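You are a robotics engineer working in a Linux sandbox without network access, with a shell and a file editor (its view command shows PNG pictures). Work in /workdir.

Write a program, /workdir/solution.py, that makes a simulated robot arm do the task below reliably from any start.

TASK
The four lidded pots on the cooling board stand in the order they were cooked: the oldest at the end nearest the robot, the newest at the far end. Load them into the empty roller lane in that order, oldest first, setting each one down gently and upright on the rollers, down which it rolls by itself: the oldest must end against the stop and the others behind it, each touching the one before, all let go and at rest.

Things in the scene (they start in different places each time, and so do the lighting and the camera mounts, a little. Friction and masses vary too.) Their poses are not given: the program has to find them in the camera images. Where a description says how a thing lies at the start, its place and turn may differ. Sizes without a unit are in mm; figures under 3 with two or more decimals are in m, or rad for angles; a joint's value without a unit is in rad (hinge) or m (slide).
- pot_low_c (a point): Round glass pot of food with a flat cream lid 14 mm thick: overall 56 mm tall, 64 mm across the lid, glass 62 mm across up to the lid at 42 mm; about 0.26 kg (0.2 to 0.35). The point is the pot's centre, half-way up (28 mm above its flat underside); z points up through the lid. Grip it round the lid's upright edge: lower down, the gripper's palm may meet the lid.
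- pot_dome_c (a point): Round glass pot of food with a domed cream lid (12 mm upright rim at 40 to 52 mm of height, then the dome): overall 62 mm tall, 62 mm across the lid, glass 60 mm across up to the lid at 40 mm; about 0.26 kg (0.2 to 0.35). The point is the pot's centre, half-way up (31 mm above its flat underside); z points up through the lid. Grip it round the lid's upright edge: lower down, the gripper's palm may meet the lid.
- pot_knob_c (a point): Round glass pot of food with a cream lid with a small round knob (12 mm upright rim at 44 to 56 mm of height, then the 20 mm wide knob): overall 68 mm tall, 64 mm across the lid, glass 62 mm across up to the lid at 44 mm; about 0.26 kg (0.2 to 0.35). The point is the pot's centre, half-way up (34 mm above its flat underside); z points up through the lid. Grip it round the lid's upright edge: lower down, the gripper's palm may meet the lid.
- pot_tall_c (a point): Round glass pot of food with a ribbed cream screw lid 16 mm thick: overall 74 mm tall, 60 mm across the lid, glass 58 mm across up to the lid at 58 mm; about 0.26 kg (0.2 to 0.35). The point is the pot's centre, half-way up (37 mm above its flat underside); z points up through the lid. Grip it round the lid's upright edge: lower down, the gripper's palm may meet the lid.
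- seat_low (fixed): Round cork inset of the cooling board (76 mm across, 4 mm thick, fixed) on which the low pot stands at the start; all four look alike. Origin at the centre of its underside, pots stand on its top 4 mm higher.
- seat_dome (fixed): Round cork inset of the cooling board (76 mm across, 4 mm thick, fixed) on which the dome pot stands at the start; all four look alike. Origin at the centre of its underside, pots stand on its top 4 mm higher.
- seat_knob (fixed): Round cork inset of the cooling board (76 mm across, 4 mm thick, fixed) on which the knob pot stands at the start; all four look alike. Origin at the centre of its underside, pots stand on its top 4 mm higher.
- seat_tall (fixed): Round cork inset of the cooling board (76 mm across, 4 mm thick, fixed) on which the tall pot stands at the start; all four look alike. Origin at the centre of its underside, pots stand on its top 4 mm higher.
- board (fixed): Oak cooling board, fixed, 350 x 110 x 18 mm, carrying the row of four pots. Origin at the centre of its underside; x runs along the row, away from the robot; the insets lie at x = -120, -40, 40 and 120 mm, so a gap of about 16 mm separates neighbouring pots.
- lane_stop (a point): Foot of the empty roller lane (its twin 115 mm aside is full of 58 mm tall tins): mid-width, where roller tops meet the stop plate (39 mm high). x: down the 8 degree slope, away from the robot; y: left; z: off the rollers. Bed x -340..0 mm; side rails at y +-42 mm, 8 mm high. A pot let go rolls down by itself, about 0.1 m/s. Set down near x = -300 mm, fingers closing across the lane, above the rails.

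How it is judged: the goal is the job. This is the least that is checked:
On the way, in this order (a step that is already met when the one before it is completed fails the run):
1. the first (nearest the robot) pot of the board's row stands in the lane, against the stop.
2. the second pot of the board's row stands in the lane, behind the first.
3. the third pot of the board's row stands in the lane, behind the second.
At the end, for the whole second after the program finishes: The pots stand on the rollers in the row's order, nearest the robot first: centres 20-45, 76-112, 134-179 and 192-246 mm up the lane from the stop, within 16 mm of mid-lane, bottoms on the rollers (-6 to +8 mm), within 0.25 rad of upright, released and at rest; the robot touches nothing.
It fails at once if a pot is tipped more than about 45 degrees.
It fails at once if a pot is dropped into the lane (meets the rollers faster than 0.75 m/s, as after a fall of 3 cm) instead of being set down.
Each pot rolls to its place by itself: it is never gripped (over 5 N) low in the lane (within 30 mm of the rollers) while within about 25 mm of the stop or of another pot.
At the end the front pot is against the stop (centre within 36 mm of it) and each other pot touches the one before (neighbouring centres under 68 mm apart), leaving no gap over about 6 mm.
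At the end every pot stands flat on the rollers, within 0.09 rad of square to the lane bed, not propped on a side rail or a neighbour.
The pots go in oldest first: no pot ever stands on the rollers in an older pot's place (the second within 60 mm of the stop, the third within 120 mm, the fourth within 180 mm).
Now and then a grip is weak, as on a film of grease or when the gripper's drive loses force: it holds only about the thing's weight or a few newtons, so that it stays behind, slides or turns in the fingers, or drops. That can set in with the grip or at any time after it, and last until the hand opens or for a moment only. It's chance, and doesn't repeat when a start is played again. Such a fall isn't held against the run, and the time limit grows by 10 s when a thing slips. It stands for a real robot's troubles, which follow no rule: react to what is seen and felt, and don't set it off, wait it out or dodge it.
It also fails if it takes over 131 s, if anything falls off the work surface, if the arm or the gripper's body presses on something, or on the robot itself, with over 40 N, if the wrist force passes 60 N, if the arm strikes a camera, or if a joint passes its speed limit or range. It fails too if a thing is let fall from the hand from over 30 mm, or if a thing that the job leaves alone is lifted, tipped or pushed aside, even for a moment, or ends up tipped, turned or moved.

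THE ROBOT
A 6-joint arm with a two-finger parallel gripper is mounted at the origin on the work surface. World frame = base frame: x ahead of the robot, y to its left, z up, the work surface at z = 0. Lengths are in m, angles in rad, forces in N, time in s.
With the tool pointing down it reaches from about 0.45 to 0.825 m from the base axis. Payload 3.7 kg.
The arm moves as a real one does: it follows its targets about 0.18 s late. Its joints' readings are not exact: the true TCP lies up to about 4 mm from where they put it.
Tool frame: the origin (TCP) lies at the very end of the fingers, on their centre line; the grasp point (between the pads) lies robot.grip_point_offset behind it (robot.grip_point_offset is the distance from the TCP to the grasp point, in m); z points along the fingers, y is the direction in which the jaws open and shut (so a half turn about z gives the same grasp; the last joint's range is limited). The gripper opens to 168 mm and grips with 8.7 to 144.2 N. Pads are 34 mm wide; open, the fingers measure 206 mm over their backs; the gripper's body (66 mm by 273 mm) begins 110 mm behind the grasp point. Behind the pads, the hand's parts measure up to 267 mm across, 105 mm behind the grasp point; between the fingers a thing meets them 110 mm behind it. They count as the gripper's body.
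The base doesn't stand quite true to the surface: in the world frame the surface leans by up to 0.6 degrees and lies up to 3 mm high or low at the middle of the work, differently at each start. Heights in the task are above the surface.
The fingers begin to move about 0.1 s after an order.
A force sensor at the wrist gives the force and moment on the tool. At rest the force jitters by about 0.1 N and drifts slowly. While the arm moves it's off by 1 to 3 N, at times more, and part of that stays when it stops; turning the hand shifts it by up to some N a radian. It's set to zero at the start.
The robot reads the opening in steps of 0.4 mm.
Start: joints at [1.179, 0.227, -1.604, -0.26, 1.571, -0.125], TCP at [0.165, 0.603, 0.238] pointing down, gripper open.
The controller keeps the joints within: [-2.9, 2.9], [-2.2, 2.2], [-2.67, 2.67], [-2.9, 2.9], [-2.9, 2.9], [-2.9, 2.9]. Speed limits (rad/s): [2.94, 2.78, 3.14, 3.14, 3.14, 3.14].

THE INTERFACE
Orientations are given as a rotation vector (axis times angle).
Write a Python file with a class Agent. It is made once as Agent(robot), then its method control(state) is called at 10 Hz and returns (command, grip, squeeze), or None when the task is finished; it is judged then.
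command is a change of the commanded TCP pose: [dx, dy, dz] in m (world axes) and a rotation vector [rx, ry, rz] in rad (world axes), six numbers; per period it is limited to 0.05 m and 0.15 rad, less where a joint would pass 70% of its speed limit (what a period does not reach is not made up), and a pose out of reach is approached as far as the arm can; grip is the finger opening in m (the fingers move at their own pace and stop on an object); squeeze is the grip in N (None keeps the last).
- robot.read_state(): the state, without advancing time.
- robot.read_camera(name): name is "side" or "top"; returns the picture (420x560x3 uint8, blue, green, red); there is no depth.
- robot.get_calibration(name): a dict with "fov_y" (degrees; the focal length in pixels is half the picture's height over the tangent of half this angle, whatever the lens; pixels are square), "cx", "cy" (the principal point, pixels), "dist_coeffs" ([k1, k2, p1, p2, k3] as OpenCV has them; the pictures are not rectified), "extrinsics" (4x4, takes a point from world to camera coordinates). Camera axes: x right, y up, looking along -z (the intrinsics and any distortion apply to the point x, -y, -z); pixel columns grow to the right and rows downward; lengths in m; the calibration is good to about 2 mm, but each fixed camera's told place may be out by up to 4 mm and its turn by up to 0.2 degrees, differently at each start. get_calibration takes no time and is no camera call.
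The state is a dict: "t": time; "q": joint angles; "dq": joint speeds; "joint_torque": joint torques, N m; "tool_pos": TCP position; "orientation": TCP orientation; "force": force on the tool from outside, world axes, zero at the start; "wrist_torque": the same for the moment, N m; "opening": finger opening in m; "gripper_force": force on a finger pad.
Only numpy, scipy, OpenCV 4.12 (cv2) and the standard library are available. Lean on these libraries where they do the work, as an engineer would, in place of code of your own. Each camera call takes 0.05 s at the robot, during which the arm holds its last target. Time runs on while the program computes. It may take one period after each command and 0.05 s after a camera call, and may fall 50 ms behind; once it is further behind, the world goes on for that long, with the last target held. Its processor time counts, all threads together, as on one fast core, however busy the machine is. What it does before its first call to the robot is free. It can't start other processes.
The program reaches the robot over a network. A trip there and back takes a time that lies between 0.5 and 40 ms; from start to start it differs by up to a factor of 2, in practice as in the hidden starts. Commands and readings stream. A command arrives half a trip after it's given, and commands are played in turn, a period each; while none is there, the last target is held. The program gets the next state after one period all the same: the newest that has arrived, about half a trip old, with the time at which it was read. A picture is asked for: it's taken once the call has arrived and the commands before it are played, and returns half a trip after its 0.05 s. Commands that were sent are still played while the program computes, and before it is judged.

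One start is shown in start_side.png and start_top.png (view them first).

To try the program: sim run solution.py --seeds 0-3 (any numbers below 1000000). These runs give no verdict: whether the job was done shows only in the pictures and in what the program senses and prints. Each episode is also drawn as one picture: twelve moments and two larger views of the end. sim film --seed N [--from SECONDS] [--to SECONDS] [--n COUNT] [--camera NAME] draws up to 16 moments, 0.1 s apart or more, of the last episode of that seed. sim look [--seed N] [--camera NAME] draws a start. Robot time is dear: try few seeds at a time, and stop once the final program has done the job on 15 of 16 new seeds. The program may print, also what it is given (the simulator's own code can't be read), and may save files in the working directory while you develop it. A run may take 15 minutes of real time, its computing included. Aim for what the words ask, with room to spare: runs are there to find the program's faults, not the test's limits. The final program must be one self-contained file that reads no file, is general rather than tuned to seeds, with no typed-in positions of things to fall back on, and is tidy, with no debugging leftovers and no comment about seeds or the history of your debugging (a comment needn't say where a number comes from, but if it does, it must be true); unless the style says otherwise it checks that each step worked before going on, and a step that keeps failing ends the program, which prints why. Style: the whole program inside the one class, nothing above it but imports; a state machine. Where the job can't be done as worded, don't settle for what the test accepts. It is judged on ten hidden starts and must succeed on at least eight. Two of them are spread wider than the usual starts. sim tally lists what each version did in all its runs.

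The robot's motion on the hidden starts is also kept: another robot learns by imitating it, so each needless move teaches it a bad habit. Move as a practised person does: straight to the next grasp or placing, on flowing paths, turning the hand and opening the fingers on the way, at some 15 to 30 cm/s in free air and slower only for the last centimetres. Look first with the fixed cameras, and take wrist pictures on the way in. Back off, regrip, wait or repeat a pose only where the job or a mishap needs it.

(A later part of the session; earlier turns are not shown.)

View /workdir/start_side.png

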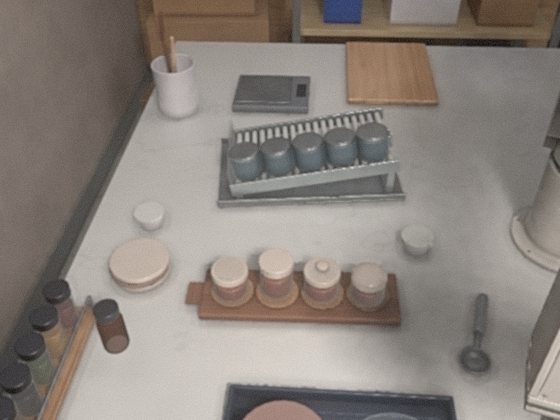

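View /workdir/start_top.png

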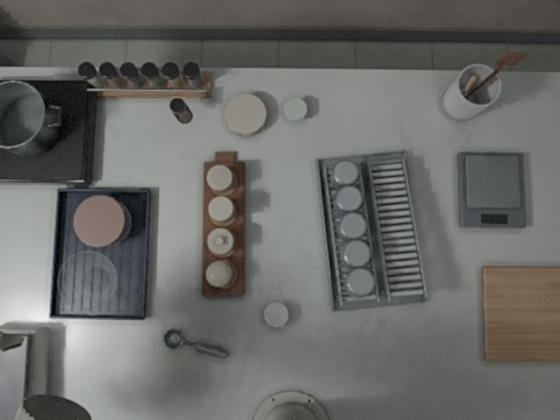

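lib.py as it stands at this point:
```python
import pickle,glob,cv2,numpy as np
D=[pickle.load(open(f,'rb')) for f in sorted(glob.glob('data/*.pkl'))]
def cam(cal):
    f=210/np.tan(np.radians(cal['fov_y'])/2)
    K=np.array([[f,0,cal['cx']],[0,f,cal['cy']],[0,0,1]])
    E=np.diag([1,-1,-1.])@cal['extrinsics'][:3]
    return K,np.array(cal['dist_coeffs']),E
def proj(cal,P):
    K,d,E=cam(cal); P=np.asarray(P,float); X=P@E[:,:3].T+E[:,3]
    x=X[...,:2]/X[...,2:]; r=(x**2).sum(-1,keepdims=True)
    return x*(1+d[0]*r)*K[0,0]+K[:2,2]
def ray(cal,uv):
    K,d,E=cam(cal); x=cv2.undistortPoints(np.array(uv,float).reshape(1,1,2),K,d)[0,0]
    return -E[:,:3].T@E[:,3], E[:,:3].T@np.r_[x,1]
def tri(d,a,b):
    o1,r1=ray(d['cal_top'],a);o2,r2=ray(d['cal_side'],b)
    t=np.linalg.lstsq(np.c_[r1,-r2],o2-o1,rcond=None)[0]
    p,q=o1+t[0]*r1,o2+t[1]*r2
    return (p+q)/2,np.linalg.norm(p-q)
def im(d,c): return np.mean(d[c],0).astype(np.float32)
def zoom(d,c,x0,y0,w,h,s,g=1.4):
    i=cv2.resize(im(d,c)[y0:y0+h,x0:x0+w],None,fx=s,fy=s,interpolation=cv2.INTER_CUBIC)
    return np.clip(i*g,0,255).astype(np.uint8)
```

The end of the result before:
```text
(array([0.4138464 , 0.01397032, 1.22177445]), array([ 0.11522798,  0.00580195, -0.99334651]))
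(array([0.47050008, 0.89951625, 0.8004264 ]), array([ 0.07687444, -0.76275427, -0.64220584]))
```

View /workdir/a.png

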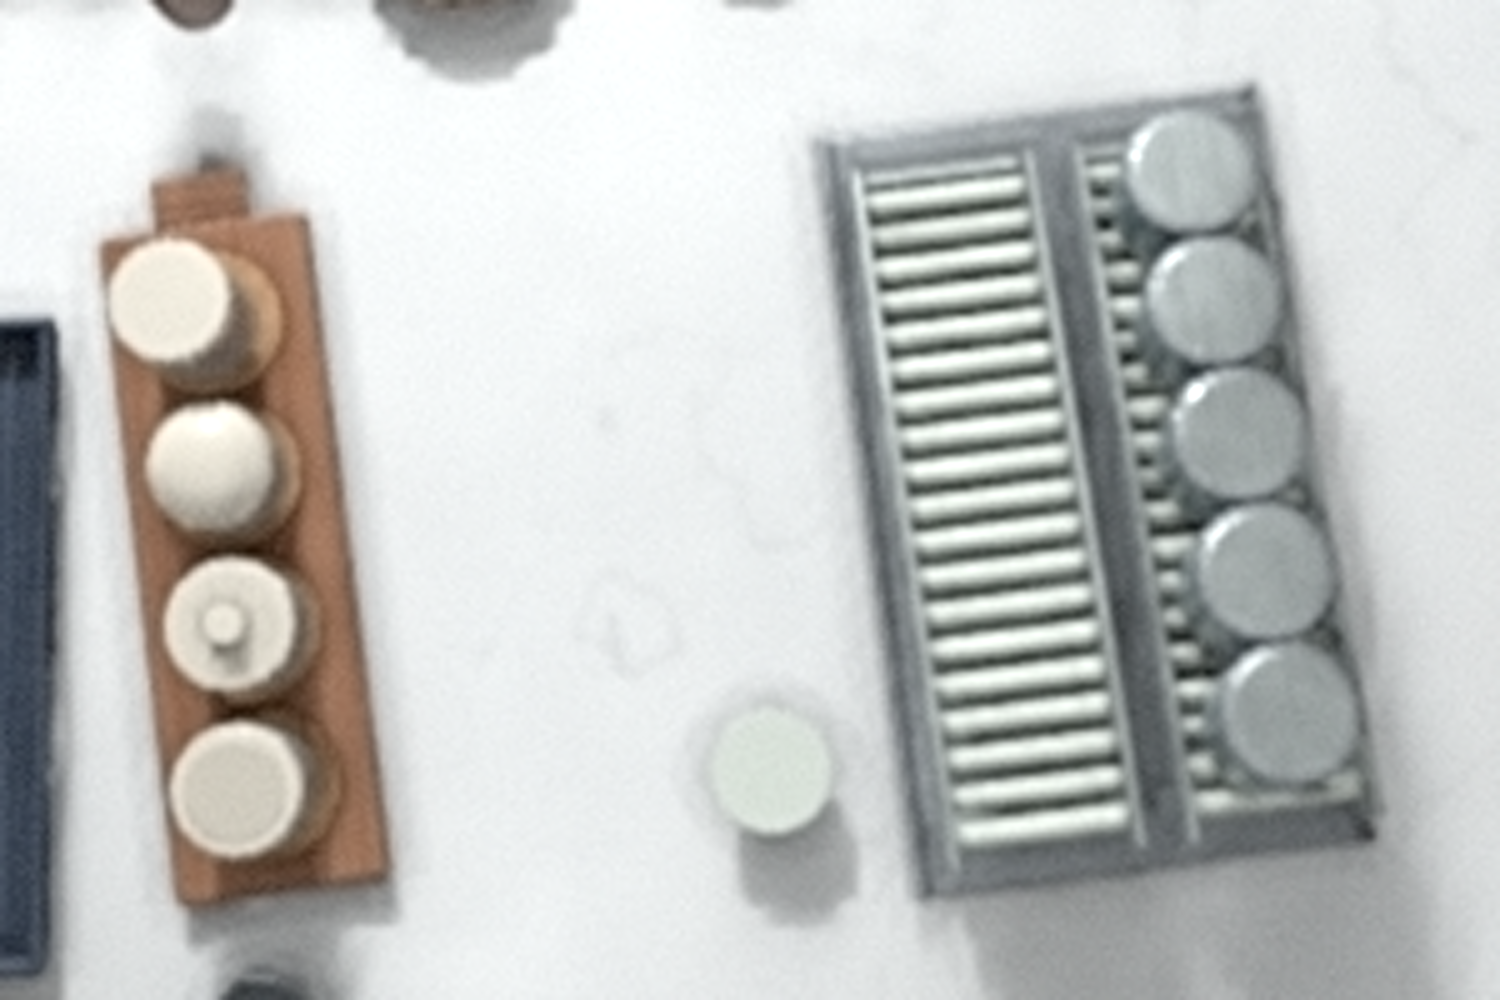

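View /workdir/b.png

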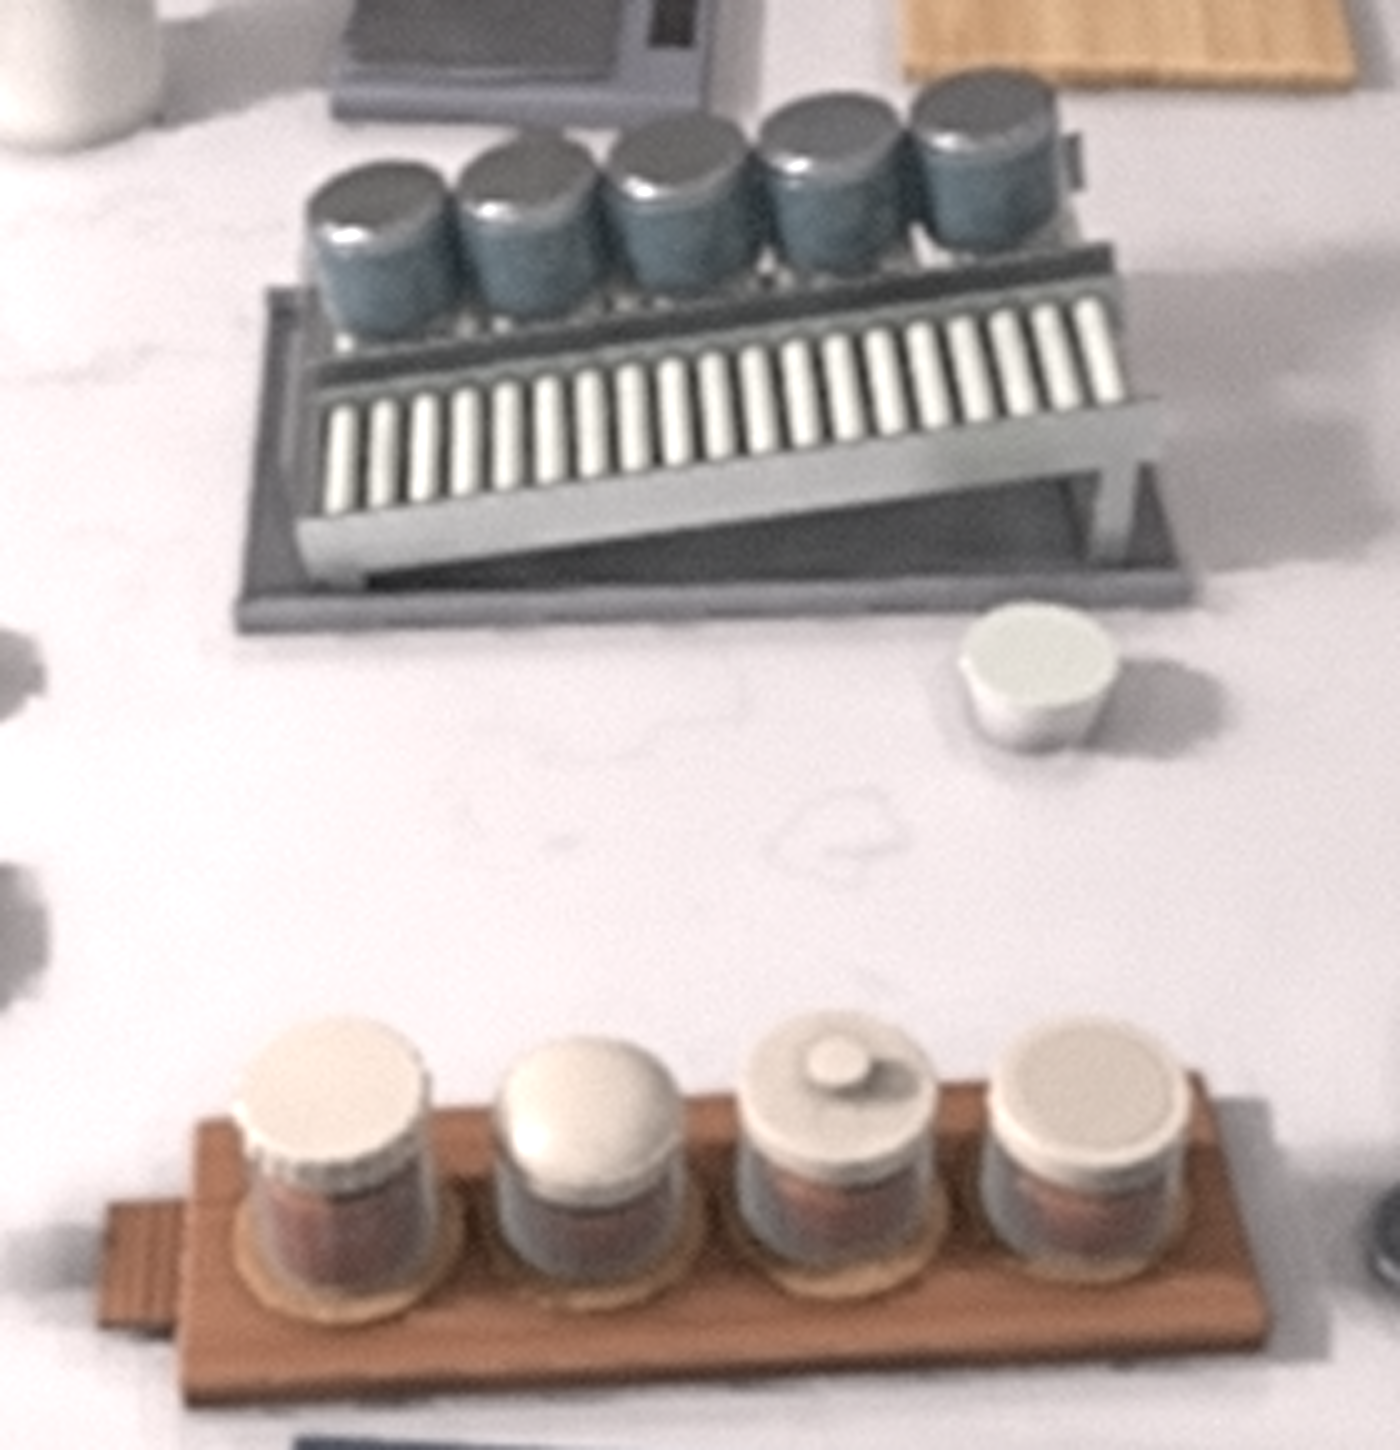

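```bash
cd /workdir; python3 -c "
from lib import *
np.set_printoptions(precision=4,suppress=True)
d=D[0]
T=lambda x,y:(130+(x+.5)/5-.5,130+(y+.5)/5-.5)
S=lambda x,y:(170+(x+.5)/5-.5,90+(y+.5)/5-.5)
for n,a,b in [('r0',(946,194),(341,457)),('r18',(1042,824),(1100,348)),('tin0',(1190,172),(380,200)),('tin4',(1290,712),(985,108)),('tall',(170,300),(335,1090)),('low',(238,790),(1090,1088)),('knob',(225,625),(838,1058)),
 ('tray1',(815,140),(238,600)),('tray2',(922,897),(1192,575)),('tray3',(1255,85),(267,288)),('b1',(102,242),(185,1385)),('b2',(182,903),(1268,1325)),('b3',(303,213),(197,1122)),('b4',(387,877),(1198,1072)),('rail',(955,862),(1160,397)),('cup',(770,770),(1038,655))]:
  print(n,*tri(d,T(*a),S(*b)))
"
```

```text
r0 [ 0.6559 -0.0801  0.0499] 0.002706576698388113
r18 [ 0.3416 -0.1133  0.0975] 0.0036283082477759432
tin0 [ 0.6524 -0.1949  0.1049] 0.0012540672188082519
tin4 [ 0.3913 -0.2231  0.1445] 0.0004504436824353616
tall [0.6007 0.3034 0.0971] 0.0010669592870986087
low [0.3643 0.2722 0.0816] 0.003479314043345639
knob [0.4439 0.2762 0.0936] 0.004161349366705178
tray1 [ 0.691  -0.0146  0.0242] 0.00214645908382771
tray2 [ 0.3004 -0.06    0.0225] 0.0012238735946828868
tray3 [ 0.717  -0.2469  0.0207] 0.0024962811257632383
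b1 [0.6449 0.3596 0.019 ] 0.0007663273540719092
b2 [0.3051 0.314  0.0217] 0.0025926852484472536
b3 [0.6593 0.2543 0.0185] 0.0028657632510647995
b4 [0.3175 0.21   0.0216] 0.005044895037907842
rail [ 0.3231 -0.0708  0.1044] 0.000721614324197221
cup [0.3671 0.0153 0.0399] 0.0031768251202408
```

```bash
cd /workdir; cat > p1.py <<'E'
from lib import *
import time
from scipy.spatial.transform import Rotation as R
from scipy.optimize import minimize
np.set_printoptions(precision=4,suppress=True,linewidth=150)
def und(d,c):
    K,k,E=cam(d['cal_'+c]); return cv2.undistort(im(d,c),K,k),K@E
def frame(p,yaw,pitch=0):
    T=np.eye(4);T[:3,:3]=R.from_euler('ZY',[yaw,pitch]).as_matrix();T[:3,3]=p;return T
def view(img,P,T,x,y,s):
    S=np.array([[s,0,x[0]],[0,s,y[0]],[0,0,0],[0,0,1]])
    return cv2.warpPerspective(img,P@T@S,(round((x[1]-x[0])/s)+1,round((y[1]-y[0])/s)+1),flags=cv2.INTER_LINEAR|cv2.WARP_INVERSE_MAP,borderMode=cv2.BORDER_REPLICATE)
SL=np.radians(8);PITCH=.34/19
def coarse(g,P):
    best=[]
    s=.003
    for yaw in np.radians(np.arange(-40,41,4)):
        T=frame([.55,0,.072],yaw)
        v=view(g,P,T,(-.45,.45),(-.6,.6),s)
        ph=2*np.pi*np.arange(v.shape[1])*s/PITCH
        v=v-cv2.blur(v,(6,1))
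        e=np.hypot(cv2.blur(v*np.cos(ph),(24,24)),cv2.blur(v*np.sin(ph),(24,24)))
        e=cv2.blur(e,(100,1))
        _,m,_,l=cv2.minMaxLoc(e)
        best.append((m,yaw,(T@[-.45+l[0]*s,-.6+l[1]*s,0,1])[:3]))
    return max(best,key=lambda b:b[0])
xs=np.arange(-.36,.0201,.002);ys=np.arange(-.05,.0501,.002)
def tmpl(pitch=PITCH):
    X,Y=np.meshgrid(xs,ys)
    w=np.clip((.038-abs(Y))/.004+.5,0,1)*np.clip((9.5*pitch-abs(X+.17))/.004+.5,0,1)
    return (w*(.6-np.cos(2*np.pi*(X+.17+9.5*pitch)/pitch))).astype(np.float32)
def lane(q,z=.072):
    T=frame([q[0],q[1],z],q[2],SL);T[:3,3]+=.17*T[:3,0];return T
if __name__=='__main__':
  out=[];sides=[];Q=[]
  for i,d in enumerate(D):
    t0=time.time()
    img,P=und(d,'top');g=np.log(img.mean(2)+5)
    m,yaw,p=coarse(g,P)
    t=tmpl()
    v=view(g,P,lane([*p[:2],yaw]),(-.40,.06),(-.07,.07),.002)
    _,_,_,l=cv2.minMaxLoc(cv2.matchTemplate(v,t,cv2.TM_CCOEFF_NORMED))
    p=p+lane([*p[:2],yaw])[:3,:2]@(np.array(l)*.002-[.04,.02])
    f=lambda q:-cv2.matchTemplate(view(g,P,lane(q),(-.36,.02),(-.05,.05),.002),tmpl(q[3]),cv2.TM_CCOEFF_NORMED)[0,0]
    q0=np.r_[p[:2],yaw,PITCH]
    r=minimize(f,q0,method='Nelder-Mead',options=dict(initial_simplex=np.vstack([q0,q0+np.diag([.003,.003,.03,.0002])]),xatol=2e-4,fatol=1e-4))
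    T=lane(r.x);print(i,round(m,3),r.x,round(r.x[3]*1e3,2),r.fun,np.hypot(*(T@[-.3,0,0,1])[:2]),time.time()-t0)
    Q.append(r.x)
    out.append(view(img,P,T,(-.38,.04),(-.07,.07),.001))
    i2,P2=und(d,'side');sides.append(view(i2,P2,T,(-.38,.04),(-.07,.07),.001))
  np.save('Q',Q)
  for n,o in(('a',out),('b',sides)):
    cv2.imwrite(n+'.png',np.clip(1.4*np.vstack([np.hstack(o[i:i+4]) for i in range(0,24,4)]),0,255))
  cv2.imwrite('c.png',np.clip(1.5*cv2.resize(np.mean(out,0),None,fx=3,fy=3),0,255))
  M=np.mean(out,0).mean(2);print(M[:,60:360].mean(1).round());print(M[50:90].mean(0).round())
E
python3 p1.py
```

View /workdir/a.png

View /workdir/b.png

```text
0 0.226 [ 0.4975 -0.0959  0.1055  0.0178] 17.78 -0.8568360209465027 0.3853929913715136 0.8402621746063232
1 0.164 [ 0.589  -0.2205 -0.0595  0.0179] 17.89 -0.6677804589271545 0.5073033820292276 0.6742603778839111
2 0.187 [ 0.5372 -0.2304  0.0328  0.0179] 17.86 -0.7459843754768372 0.47109845780152243 0.9903364181518555
3 0.172 [ 0.5591 -0.1304  0.0483  0.0179] 17.87 -0.7869650721549988 0.4516756398841727 0.8254468441009521
4 0.18 [ 0.5828 -0.2458  0.0852  0.0178] 17.82 -0.7070808410644531 0.5220542242736703 0.7104971408843994
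5 0.218 [ 0.4597 -0.1615  0.0885  0.0178] 17.78 -0.8772388696670532 0.37382647518414475 0.675574779510498
6 0.131 [ 0.5291 -0.0417  0.114   0.0179] 17.85 -0.6735839247703552 0.4051318137208291 0.60445237159729
7 0.171 [ 0.556  -0.1989  0.112   0.0178] 17.85 -0.783976674079895 0.47826954680088857 0.653883695602417
8 0.19 [ 0.5658 -0.2783  0.0372  0.0178] 17.82 -0.7673704624176025 0.5208079593478547 0.6309595108032227
9 0.163 [ 0.5863 -0.2782  0.0602  0.0178] 17.84 -0.6063122153282166 0.5397527367048858 0.6691555976867676
10 0.16 [ 0.518  -0.1096  0.0811  0.0178] 17.81 -0.7728850245475769 0.4077061178440798 0.5328326225280762
11 0.187 [ 0.5262 -0.2098 -0.0917  0.0178] 17.83 -0.7260773181915283 0.444602291032569 0.6908905506134033
12 0.2 [ 0.4526 -0.2084 -0.0535  0.0179] 17.86 -0.8411476016044617 0.38158804091816995 0.6942641735076904
13 0.161 [ 0.5215 -0.1342 -0.0128  0.0178] 17.84 -0.822411835193634 0.41453724734123065 0.5394818782806396
14 0.185 [ 0.5871 -0.1553 -0.0794  0.0179] 17.9 -0.8295446038246155 0.48114638077579686 0.6780581474304199
15 0.174 [ 0.4967 -0.2582 -0.0241  0.0178] 17.77 -0.8791806697845459 0.4477462927149856 0.7824451923370361
16 0.216 [ 0.5374 -0.1593  0.0595  0.0179] 17.9 -0.8712490200996399 0.44163998069782295 0.5851094722747803
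17 0.166 [ 0.563  -0.1416  0.0124  0.0178] 17.82 -0.8156328797340393 0.4572619911777994 0.5463659763336182
18 0.212 [ 0.449  -0.1942 -0.1424  0.0178] 17.83 -0.7453926801681519 0.36651703826651555 0.6097135543823242
19 0.182 [ 0.5465 -0.1573  0.1079  0.0178] 17.79 -0.7856553792953491 0.45218561173584976 1.0335838794708252
20 0.156 [ 0.5665 -0.1099 -0.0689  0.0179] 17.94 -0.8118382692337036 0.44954592506879326 0.6532833576202393
21 0.165 [ 0.5561 -0.1381 -0.0934  0.0179] 17.88 -0.7997020483016968 0.44610002788607217 0.7575440406799316
22 0.151 [ 0.5393 -0.1053 -0.1444  0.0178] 17.81 -0.6691100597381592 0.42095240819306473 0.6380326747894287
23 0.193 [ 0.5334 -0.2529 -0.1193  0.018 ] 17.96 -0.7854561805725098 0.4700468163279677 0.7958984375
[ 90.  90.  90.  90.  90.  90.  89.  88.  86.  84.  82.  79.  77.  75.  73.  72.  71.  70.  69.  70.  71.  74.  77.  81.  85.  88.  90.  90.  91.
  92.  94.  97. 102. 106. 109. 110. 109. 107. 104. 102. 101. 101. 102. 103. 103. 104. 104. 105. 105. 104. 104. 104. 104. 104. 104. 104. 104. 104.
 105. 104. 104. 104. 104. 104. 104. 104. 104. 104. 103. 103. 103. 103. 103. 103. 103. 102. 102. 102. 102. 102. 101. 101. 101. 101. 101. 100. 100.
 100. 100. 100.  99.  99.  99.  98.  98.  98.  97.  97.  97.  96.  96.  95.  94.  93.  92.  90.  88.  86.  84.  83.  83.  84.  85.  87.  89.  89.
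  88.  86.  84.  83.  82.  81.  80.  78.  75.  71.  67.  63.  60.  59.  58.  58.  60.  62.  64.  68.  72.  76.  80.  84.  87.]
[120. 120. 119. 118. 118. 117. 116. 116. 115. 114. 114. 113. 112. 111. 109. 107. 105. 102. 100.  97.  94.  92.  90.  89.  89.  89.  90.  90.  91.
  91.  91.  90.  89.  88.  86.  84.  82.  80.  79.  78.  80.  83.  89.  97. 107. 116. 125. 132. 136. 138. 138. 135. 129. 120. 109.  96.  83.  73.
  68.  68.  74.  84.  96. 108. 119. 128. 134. 137. 137. 133. 127. 117. 105.  92.  79.  69.  65.  68.  75.  86.  98. 109. 119. 127. 133. 136. 135.
 132. 125. 114. 102.  88.  74.  66.  63.  67.  77.  88. 101. 112. 122. 129. 134. 136. 135. 131. 124. 113. 100.  85.  72.  63.  62.  68.  78.  91.
 104. 115. 124. 131. 136. 138. 136. 132. 124. 112.  99.  84.  70.  62.  61.  67.  78.  91. 103. 115. 124. 131. 136. 138. 136. 131. 122. 109.  94.
  79.  66.  59.  60.  68.  80.  94. 106. 117. 125. 131. 135. 136. 133. 128. 118. 106.  91.  76.  64.  59.  61.  70.  82.  95. 108. 118. 127. 133.
 137. 138. 136. 130. 120. 106.  90.  74.  62.  58.  61.  71.  84.  98. 110. 120. 128. 134. 137. 138. 135. 129. 118. 105.  89.  73.  61.  57.  61.
  72.  85.  98. 110. 120. 127. 132. 135. 135. 131. 123. 112.  97.  81.  66.  57.  56.  63.  75.  90. 103. 114. 124. 130. 135. 137. 136. 132. 124.
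 112.  97.  80.  65.  56.  56.  63.  76.  90. 104. 115. 125. 132. 137. 139. 138. 134. 125. 112.  96.  79.  65.  57.  58.  66.  79.  93. 106. 117.
 126. 132. 136. 138. 136. 130. 121. 107.  91.  74.  61.  54.  58.  67.  81.  95. 108. 118. 126. 132. 135. 136. 134. 128. 118. 104.  88.  72.  60.
  56.  60.  70.  84.  97. 109. 119. 127. 132. 135. 136. 133. 127. 116. 102.  86.  70.  60.  57.  63.  74.  87. 100. 112. 122. 129. 134. 137. 137.
 133. 126. 115. 100.  84.  69.  58.  56.  62.  74.  87. 100. 112. 122. 130. 135. 138. 137. 133. 124. 112.  96.  80.  66.  58.  58.  66.  79.  92.
 104. 116. 124. 131. 135. 137. 135. 131. 121. 109.  94.  79.  66.  61.  63.  70.  82.  94. 105. 115. 123. 128. 131. 132. 131. 127. 120. 111. 101.
  91.  85.  81.  83.  87.  92.  95.  97.  96.  93.  90.  87.  85.  83.  83.  83.  84.  86.  87.  89.  90.  92.  93.  94.  94.  94.  93.  93.  94.
  96.  99. 103. 108. 112. 116. 119. 122. 124. 126. 127. 128. 128. 128. 129.]
[ WARN:0@18.280] global loadsave.cpp:1063 imwrite_ Unsupported depth image for selected encoder is fallbacked to CV_8U.
```

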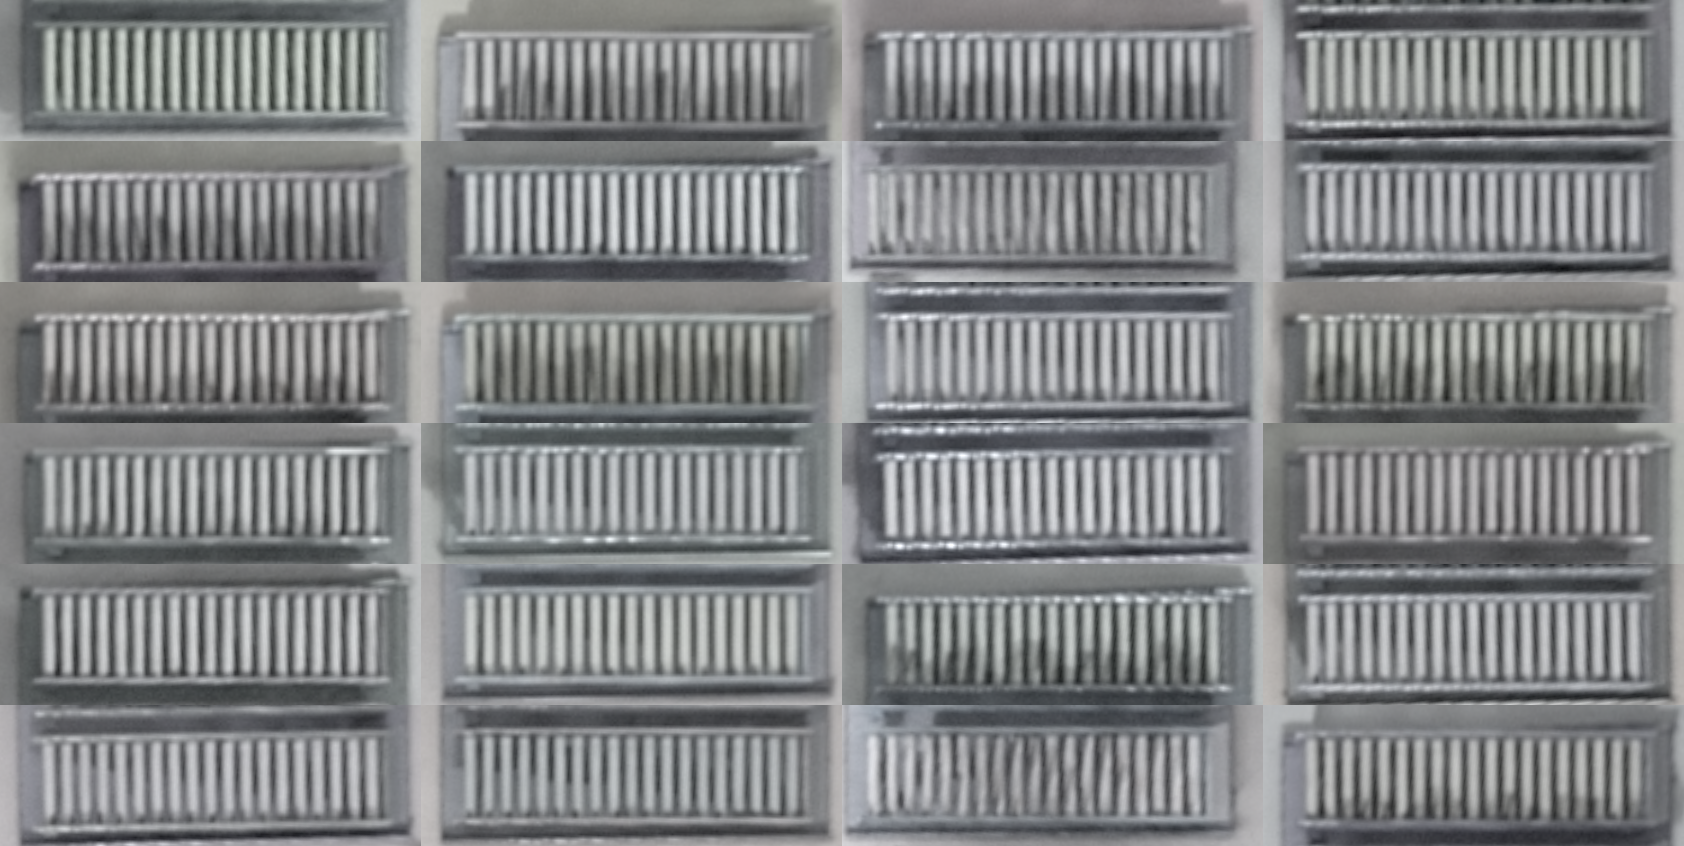

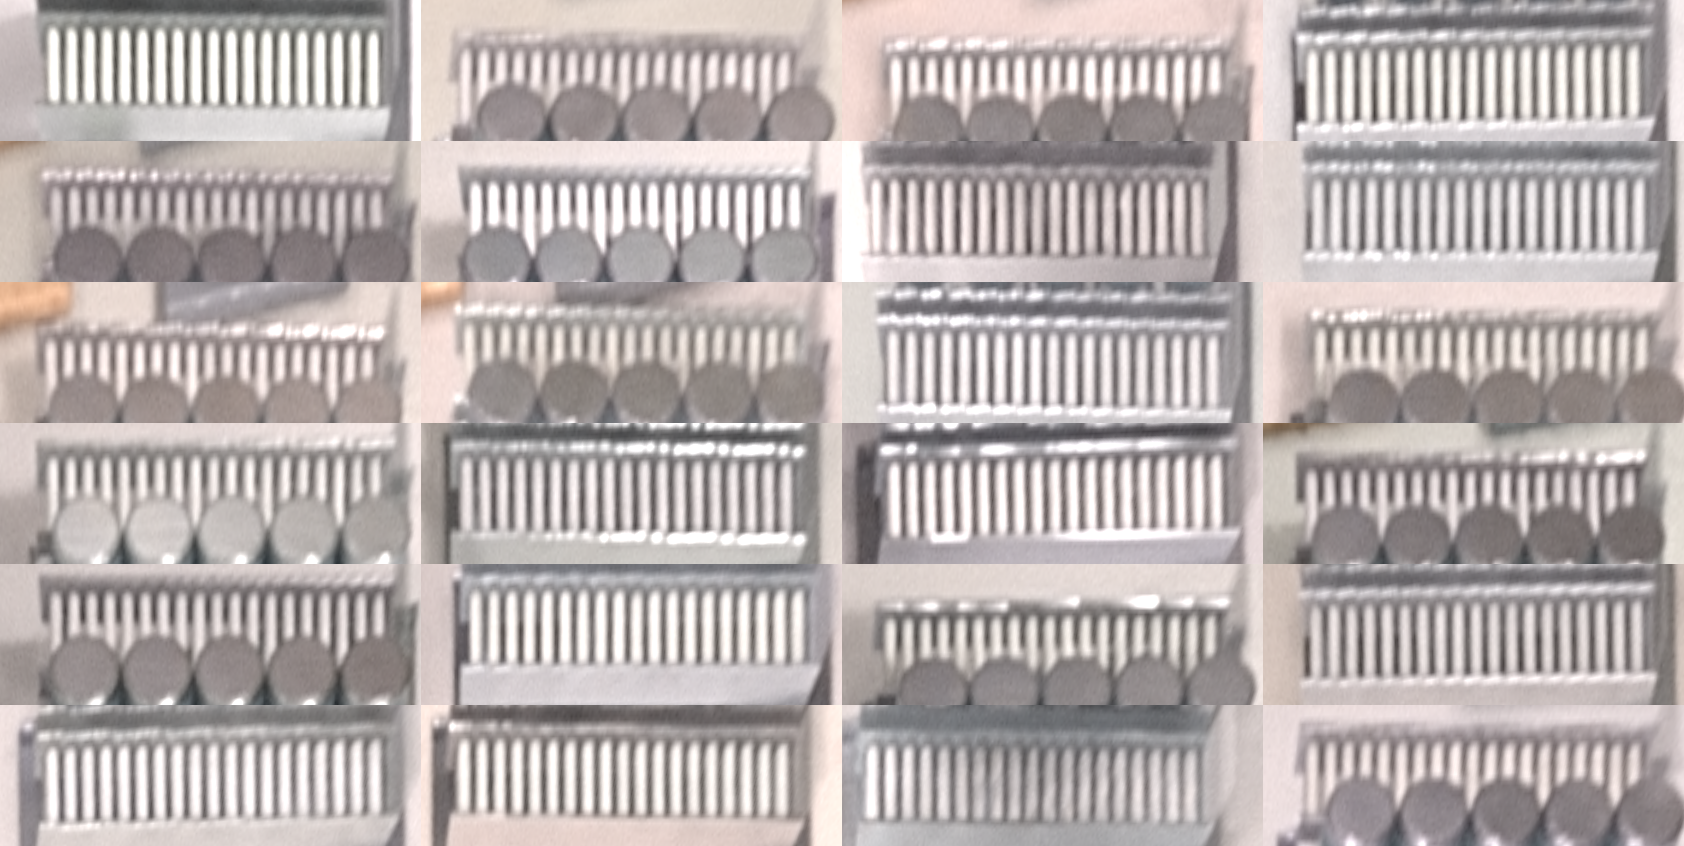

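```bash
cd /workdir; cat > p2.py <<'E'
from p1 import *
from scipy.ndimage import map_coordinates,gaussian_filter1d
Q=np.load('Q.npy')
def samp(g,P,X):
    u=X@P[:,:3].T+P[:,3];u=u[...,:2]/u[...,2:]
    return map_coordinates(g,[u[...,1],u[...,0]],order=1,mode='nearest')
def W(T,x,y,z): return np.stack(np.broadcast_arrays(x,y,z),-1)@T[:3,:3].T+T[:3,3]
def nm(f,q0,st):
    q0=np.array(q0,float);return minimize(f,q0,method='Nelder-Mead',options=dict(initial_simplex=np.vstack([q0,q0+np.diag(st)]),xatol=1e-4,fatol=1e-4))
out=[];Q2=[];o2=[]
a=np.linspace(0,2*np.pi,32,endpoint=False)
for i,d in enumerate(D):
    img,P=und(d,'top');g=np.log(img.mean(2)+5)
    T=lane(Q[i]);x=np.linspace(-.32,-.02,60)[:,None]
    def rail(q,h=.0435):
        y=q[0]+(x+.17)*q[1]+np.array([-h,h])
        r=[samp(g,P,W(T,x,y+e,.008)) for e in(-.004,0,.004)]
        return -np.tanh((2*r[1]-r[0]-r[2])/.4).mean()
    y0=min(np.arange(-.012,.012,.001),key=lambda y:rail([y,0]))
    r=nm(lambda q:rail(q,q[2]),[y0,0,.0435],[.001,.01,.001])
    q=Q[i].copy();q[:2]+=T[:2,1]*r.x[0];q[2]+=r.x[1];T=lane(q)
    # tins
    def tin(g,P,p,R_=.032,sp=.065):
        cx=p[0]-sp*np.arange(5)[:,None]
        s=[samp(g,P,W(T,cx+(R_+e)*np.cos(a),p[1]+(R_+e)*np.sin(a),.058)) for e in(-.002,.002)]
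        return -np.tanh(abs(s[0]-s[1])/.3).mean()
    p0=min([(u,v) for u in np.arange(-.06,0,.003) for v in(-.115,.115)],key=lambda p:tin(g,P,p))
    rt=nm(lambda p:tin(g,P,p,p[2],p[3]),[*p0,.032,.065],[.002,.002,.001,.0005])
    print(i,r.x,round(r.fun,2),rt.x,round(rt.fun,2))
    Q2.append(q)
    T2=T.copy();T2[:3,3]+=.008*T[:3,2]
    v=view(img,P,T2,(-.38,.04),(-.08,.08),.001)
    for yy in(36,124): v[yy,:30]=v[yy,-15:]=(0,0,255)
    out.append(v)
    T2[:3,3]+=.05*T[:3,2]+np.sign(p0[1])*.115*T[:3,1]
    o2.append(view(img,P,T2,(-.38,.04),(-.07,.07),.001))
for n,o in(('a',out),('b',o2)):
    cv2.imwrite(n+'.png',np.clip(1.4*np.vstack([np.hstack(o[i:i+4]) for i in range(0,24,4)]),0,255).astype('u1'))
np.save('Q2',Q2)
E
python3 p2.py
```

View /workdir/a.png

View /workdir/b.png

```text
0 [-0.0005  0.0028  0.0446] -0.76 [-0.0337 -0.1131  0.0311  0.0662] -0.7
1 [0.0108 0.0021 0.0445] -0.78 [-0.0334  0.1138  0.0305  0.0662] -0.73
2 [ 0.0108 -0.0043  0.0445] -0.72 [-0.0339  0.1137  0.0309  0.0662] -0.63
3 [ 0.0089 -0.0051  0.0453] -0.92 [-0.0338 -0.1139  0.0303  0.0662] -0.72
4 [ 0.0107 -0.008   0.0444] -0.77 [-0.0342  0.1145  0.0299  0.0658] -0.72
5 [0.0028 0.     0.0447] -0.82 [-0.0382  0.115   0.0328  0.0656] -0.61
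6 [0.0017 0.0014 0.0448] -0.79 [-0.0506 -0.113   0.0303  0.0658] -0.57
7 [0.0013 0.001  0.0453] -0.9 [-0.0334 -0.1128  0.03    0.0663] -0.66
8 [ 0.0117 -0.0007  0.0444] -0.78 [-0.0328  0.1144  0.0314  0.0664] -0.66
9 [0.0117 0.0004 0.0443] -0.69 [-0.034   0.1149  0.0304  0.0662] -0.74
10 [ 0.0088 -0.0054  0.0449] -0.93 [-0.0329 -0.114   0.0301  0.066 ] -0.77
11 [ 0.0102 -0.0035  0.0444] -0.74 [-0.0334  0.1143  0.032   0.0666] -0.68
12 [ 0.0035 -0.0027  0.0446] -0.68 [-0.0343  0.1142  0.0311  0.0663] -0.72
13 [0.0012 0.0001 0.0449] -0.84 [-0.0336 -0.114   0.0312  0.0664] -0.59
14 [ 0.0059 -0.0183  0.0453] -0.88 [-0.0334 -0.1138  0.0305  0.0662] -0.7
15 [0.0024 0.0018 0.0442] -0.58 [-0.0335  0.1123  0.0318  0.0662] -0.65
16 [ 0.0021 -0.0043  0.0449] -0.85 [-0.034   0.1145  0.0309  0.0661] -0.77
17 [ 0.001  -0.0025  0.045 ] -0.85 [-0.0325 -0.1135  0.0302  0.0661] -0.67
18 [ 0.0105 -0.0043  0.0441] -0.81 [-0.0346  0.1129  0.0309  0.066 ] -0.66
19 [ 0.0086 -0.0076  0.0451] -0.92 [-0.035  -0.1139  0.03    0.0657] -0.72
20 [ 0.0065 -0.0178  0.0455] -0.87 [-0.0318 -0.1141  0.0313  0.0667] -0.58
21 [ 0.0013 -0.0025  0.045 ] -0.9 [-0.0322 -0.1134  0.0302  0.0663] -0.72
22 [-0.0004  0.0001  0.0447] -0.76 [-0.051  -0.1122  0.0308  0.066 ] -0.6
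23 [ 0.0045 -0.0006  0.0448] -0.59 [-0.0335  0.1147  0.0303  0.0665] -0.74
```

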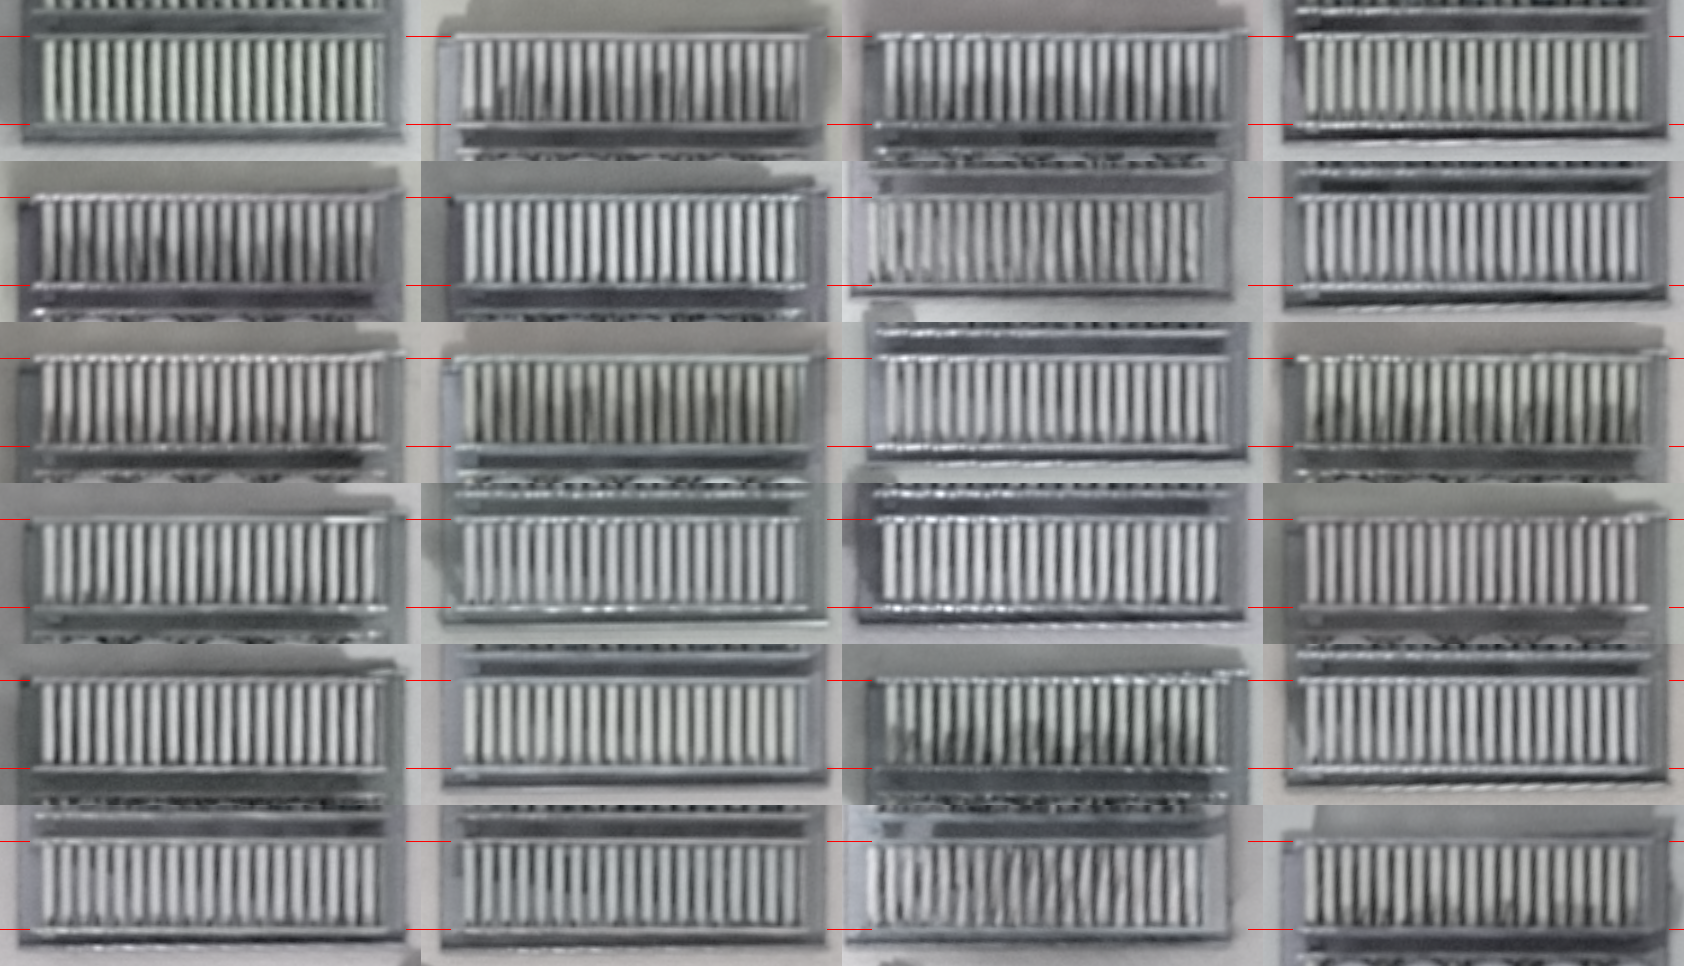

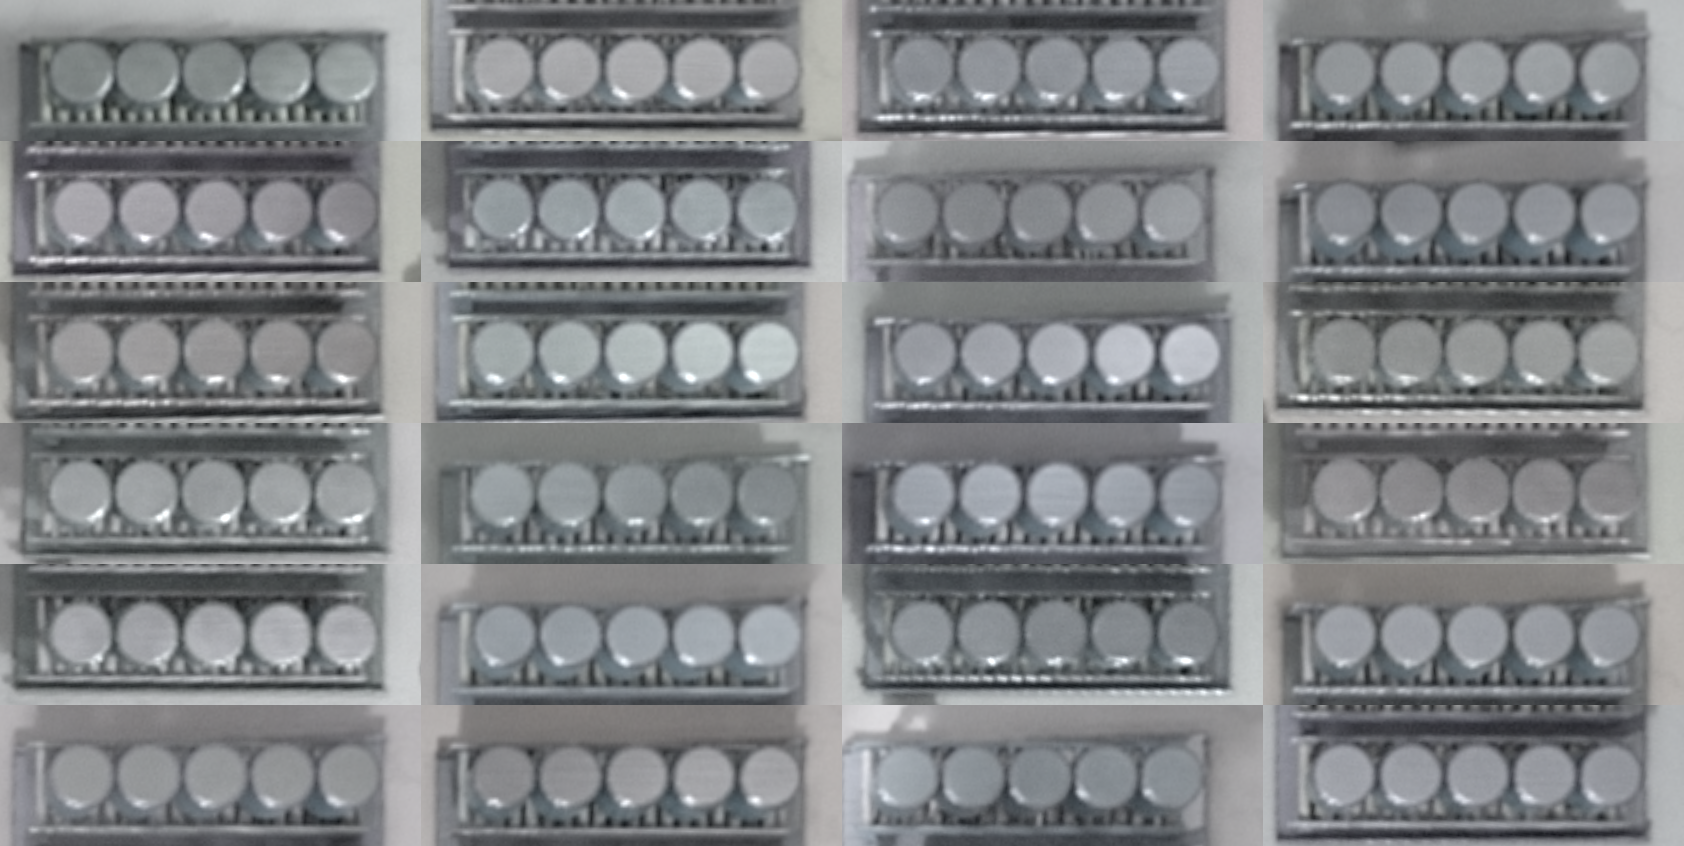

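```bash
cd /workdir; cat > p3.py <<'E'
from p1 import *
from scipy.ndimage import map_coordinates
Q=np.load('Q2.npy')
def samp(g,P,X):
    u=X@P[:,:3].T+P[:,3];u=u[...,:2]/u[...,2:]
    return map_coordinates(g,[u[...,1],u[...,0]],order=1,mode='nearest')
def W(T,x,y,z): return np.stack(np.broadcast_arrays(x,y,z),-1)@T[:3,:3].T+T[:3,3]
def nm(f,q0,st):
    q0=np.array(q0,float);return minimize(f,q0,method='Nelder-Mead',options=dict(initial_simplex=np.vstack([q0,q0+np.diag(st)]),xatol=1e-4,fatol=1e-4))
a=np.linspace(0,2*np.pi,32,endpoint=False)
o=[];o2=[];o3=[];Z=[]
for i,d in enumerate(D):
    img,P=und(d,'top');g=np.log(img.mean(2)+5);i2,P2=und(d,'side');g2=np.log(i2.mean(2)+5)
    T=lane(Q[i])
    def tin(g,P,p):
        cx=p[0]-.066*np.arange(5)[:,None]
        s=[samp(g,P,W(T,cx+(.031+e)*np.cos(a),p[1]+(.031+e)*np.sin(a),.058)) for e in(-.002,.002)]
        return -np.tanh(abs(s[0]-s[1])/.3).mean()
    p0=min([(u,v) for u in np.arange(-.06,0,.003) for v in(-.115,.115)],key=lambda p:tin(g,P,p))
    p=nm(lambda p:tin(g,P,p),p0,[.002,.002]).x
    T[:3,3]+=T[:3,0]*(p[0]+.0335);p[0]=-.0335
    T2=T.copy();T2[:3,3]+=.058*T[:3,2]+p[1]*T[:3,1]
    v=view(i2,P2,T2,(-.38,.04),(-.07,.07),.001).copy()
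    for k in range(5):cv2.circle(v,(round(380-33.5-66*k),70),32,(0,0,255))
    o.append(v)
    v=view(img,P,frame([0,0,.01],0),(-.02,.14),(-.13,.13),.001);v[130]=(0,0,255);o2.append(v)
cv2.imwrite('a.png',np.clip(1.2*np.vstack([np.hstack(o[i:i+4]) for i in range(0,24,4)]),0,255).astype('u1'))
cv2.imwrite('b.png',np.clip(1.4*np.vstack([np.hstack(o2[i:i+8]) for i in range(0,24,8)]),0,255).astype('u1'))
E
python3 p3.py
```

View /workdir/a.png

View /workdir/b.png

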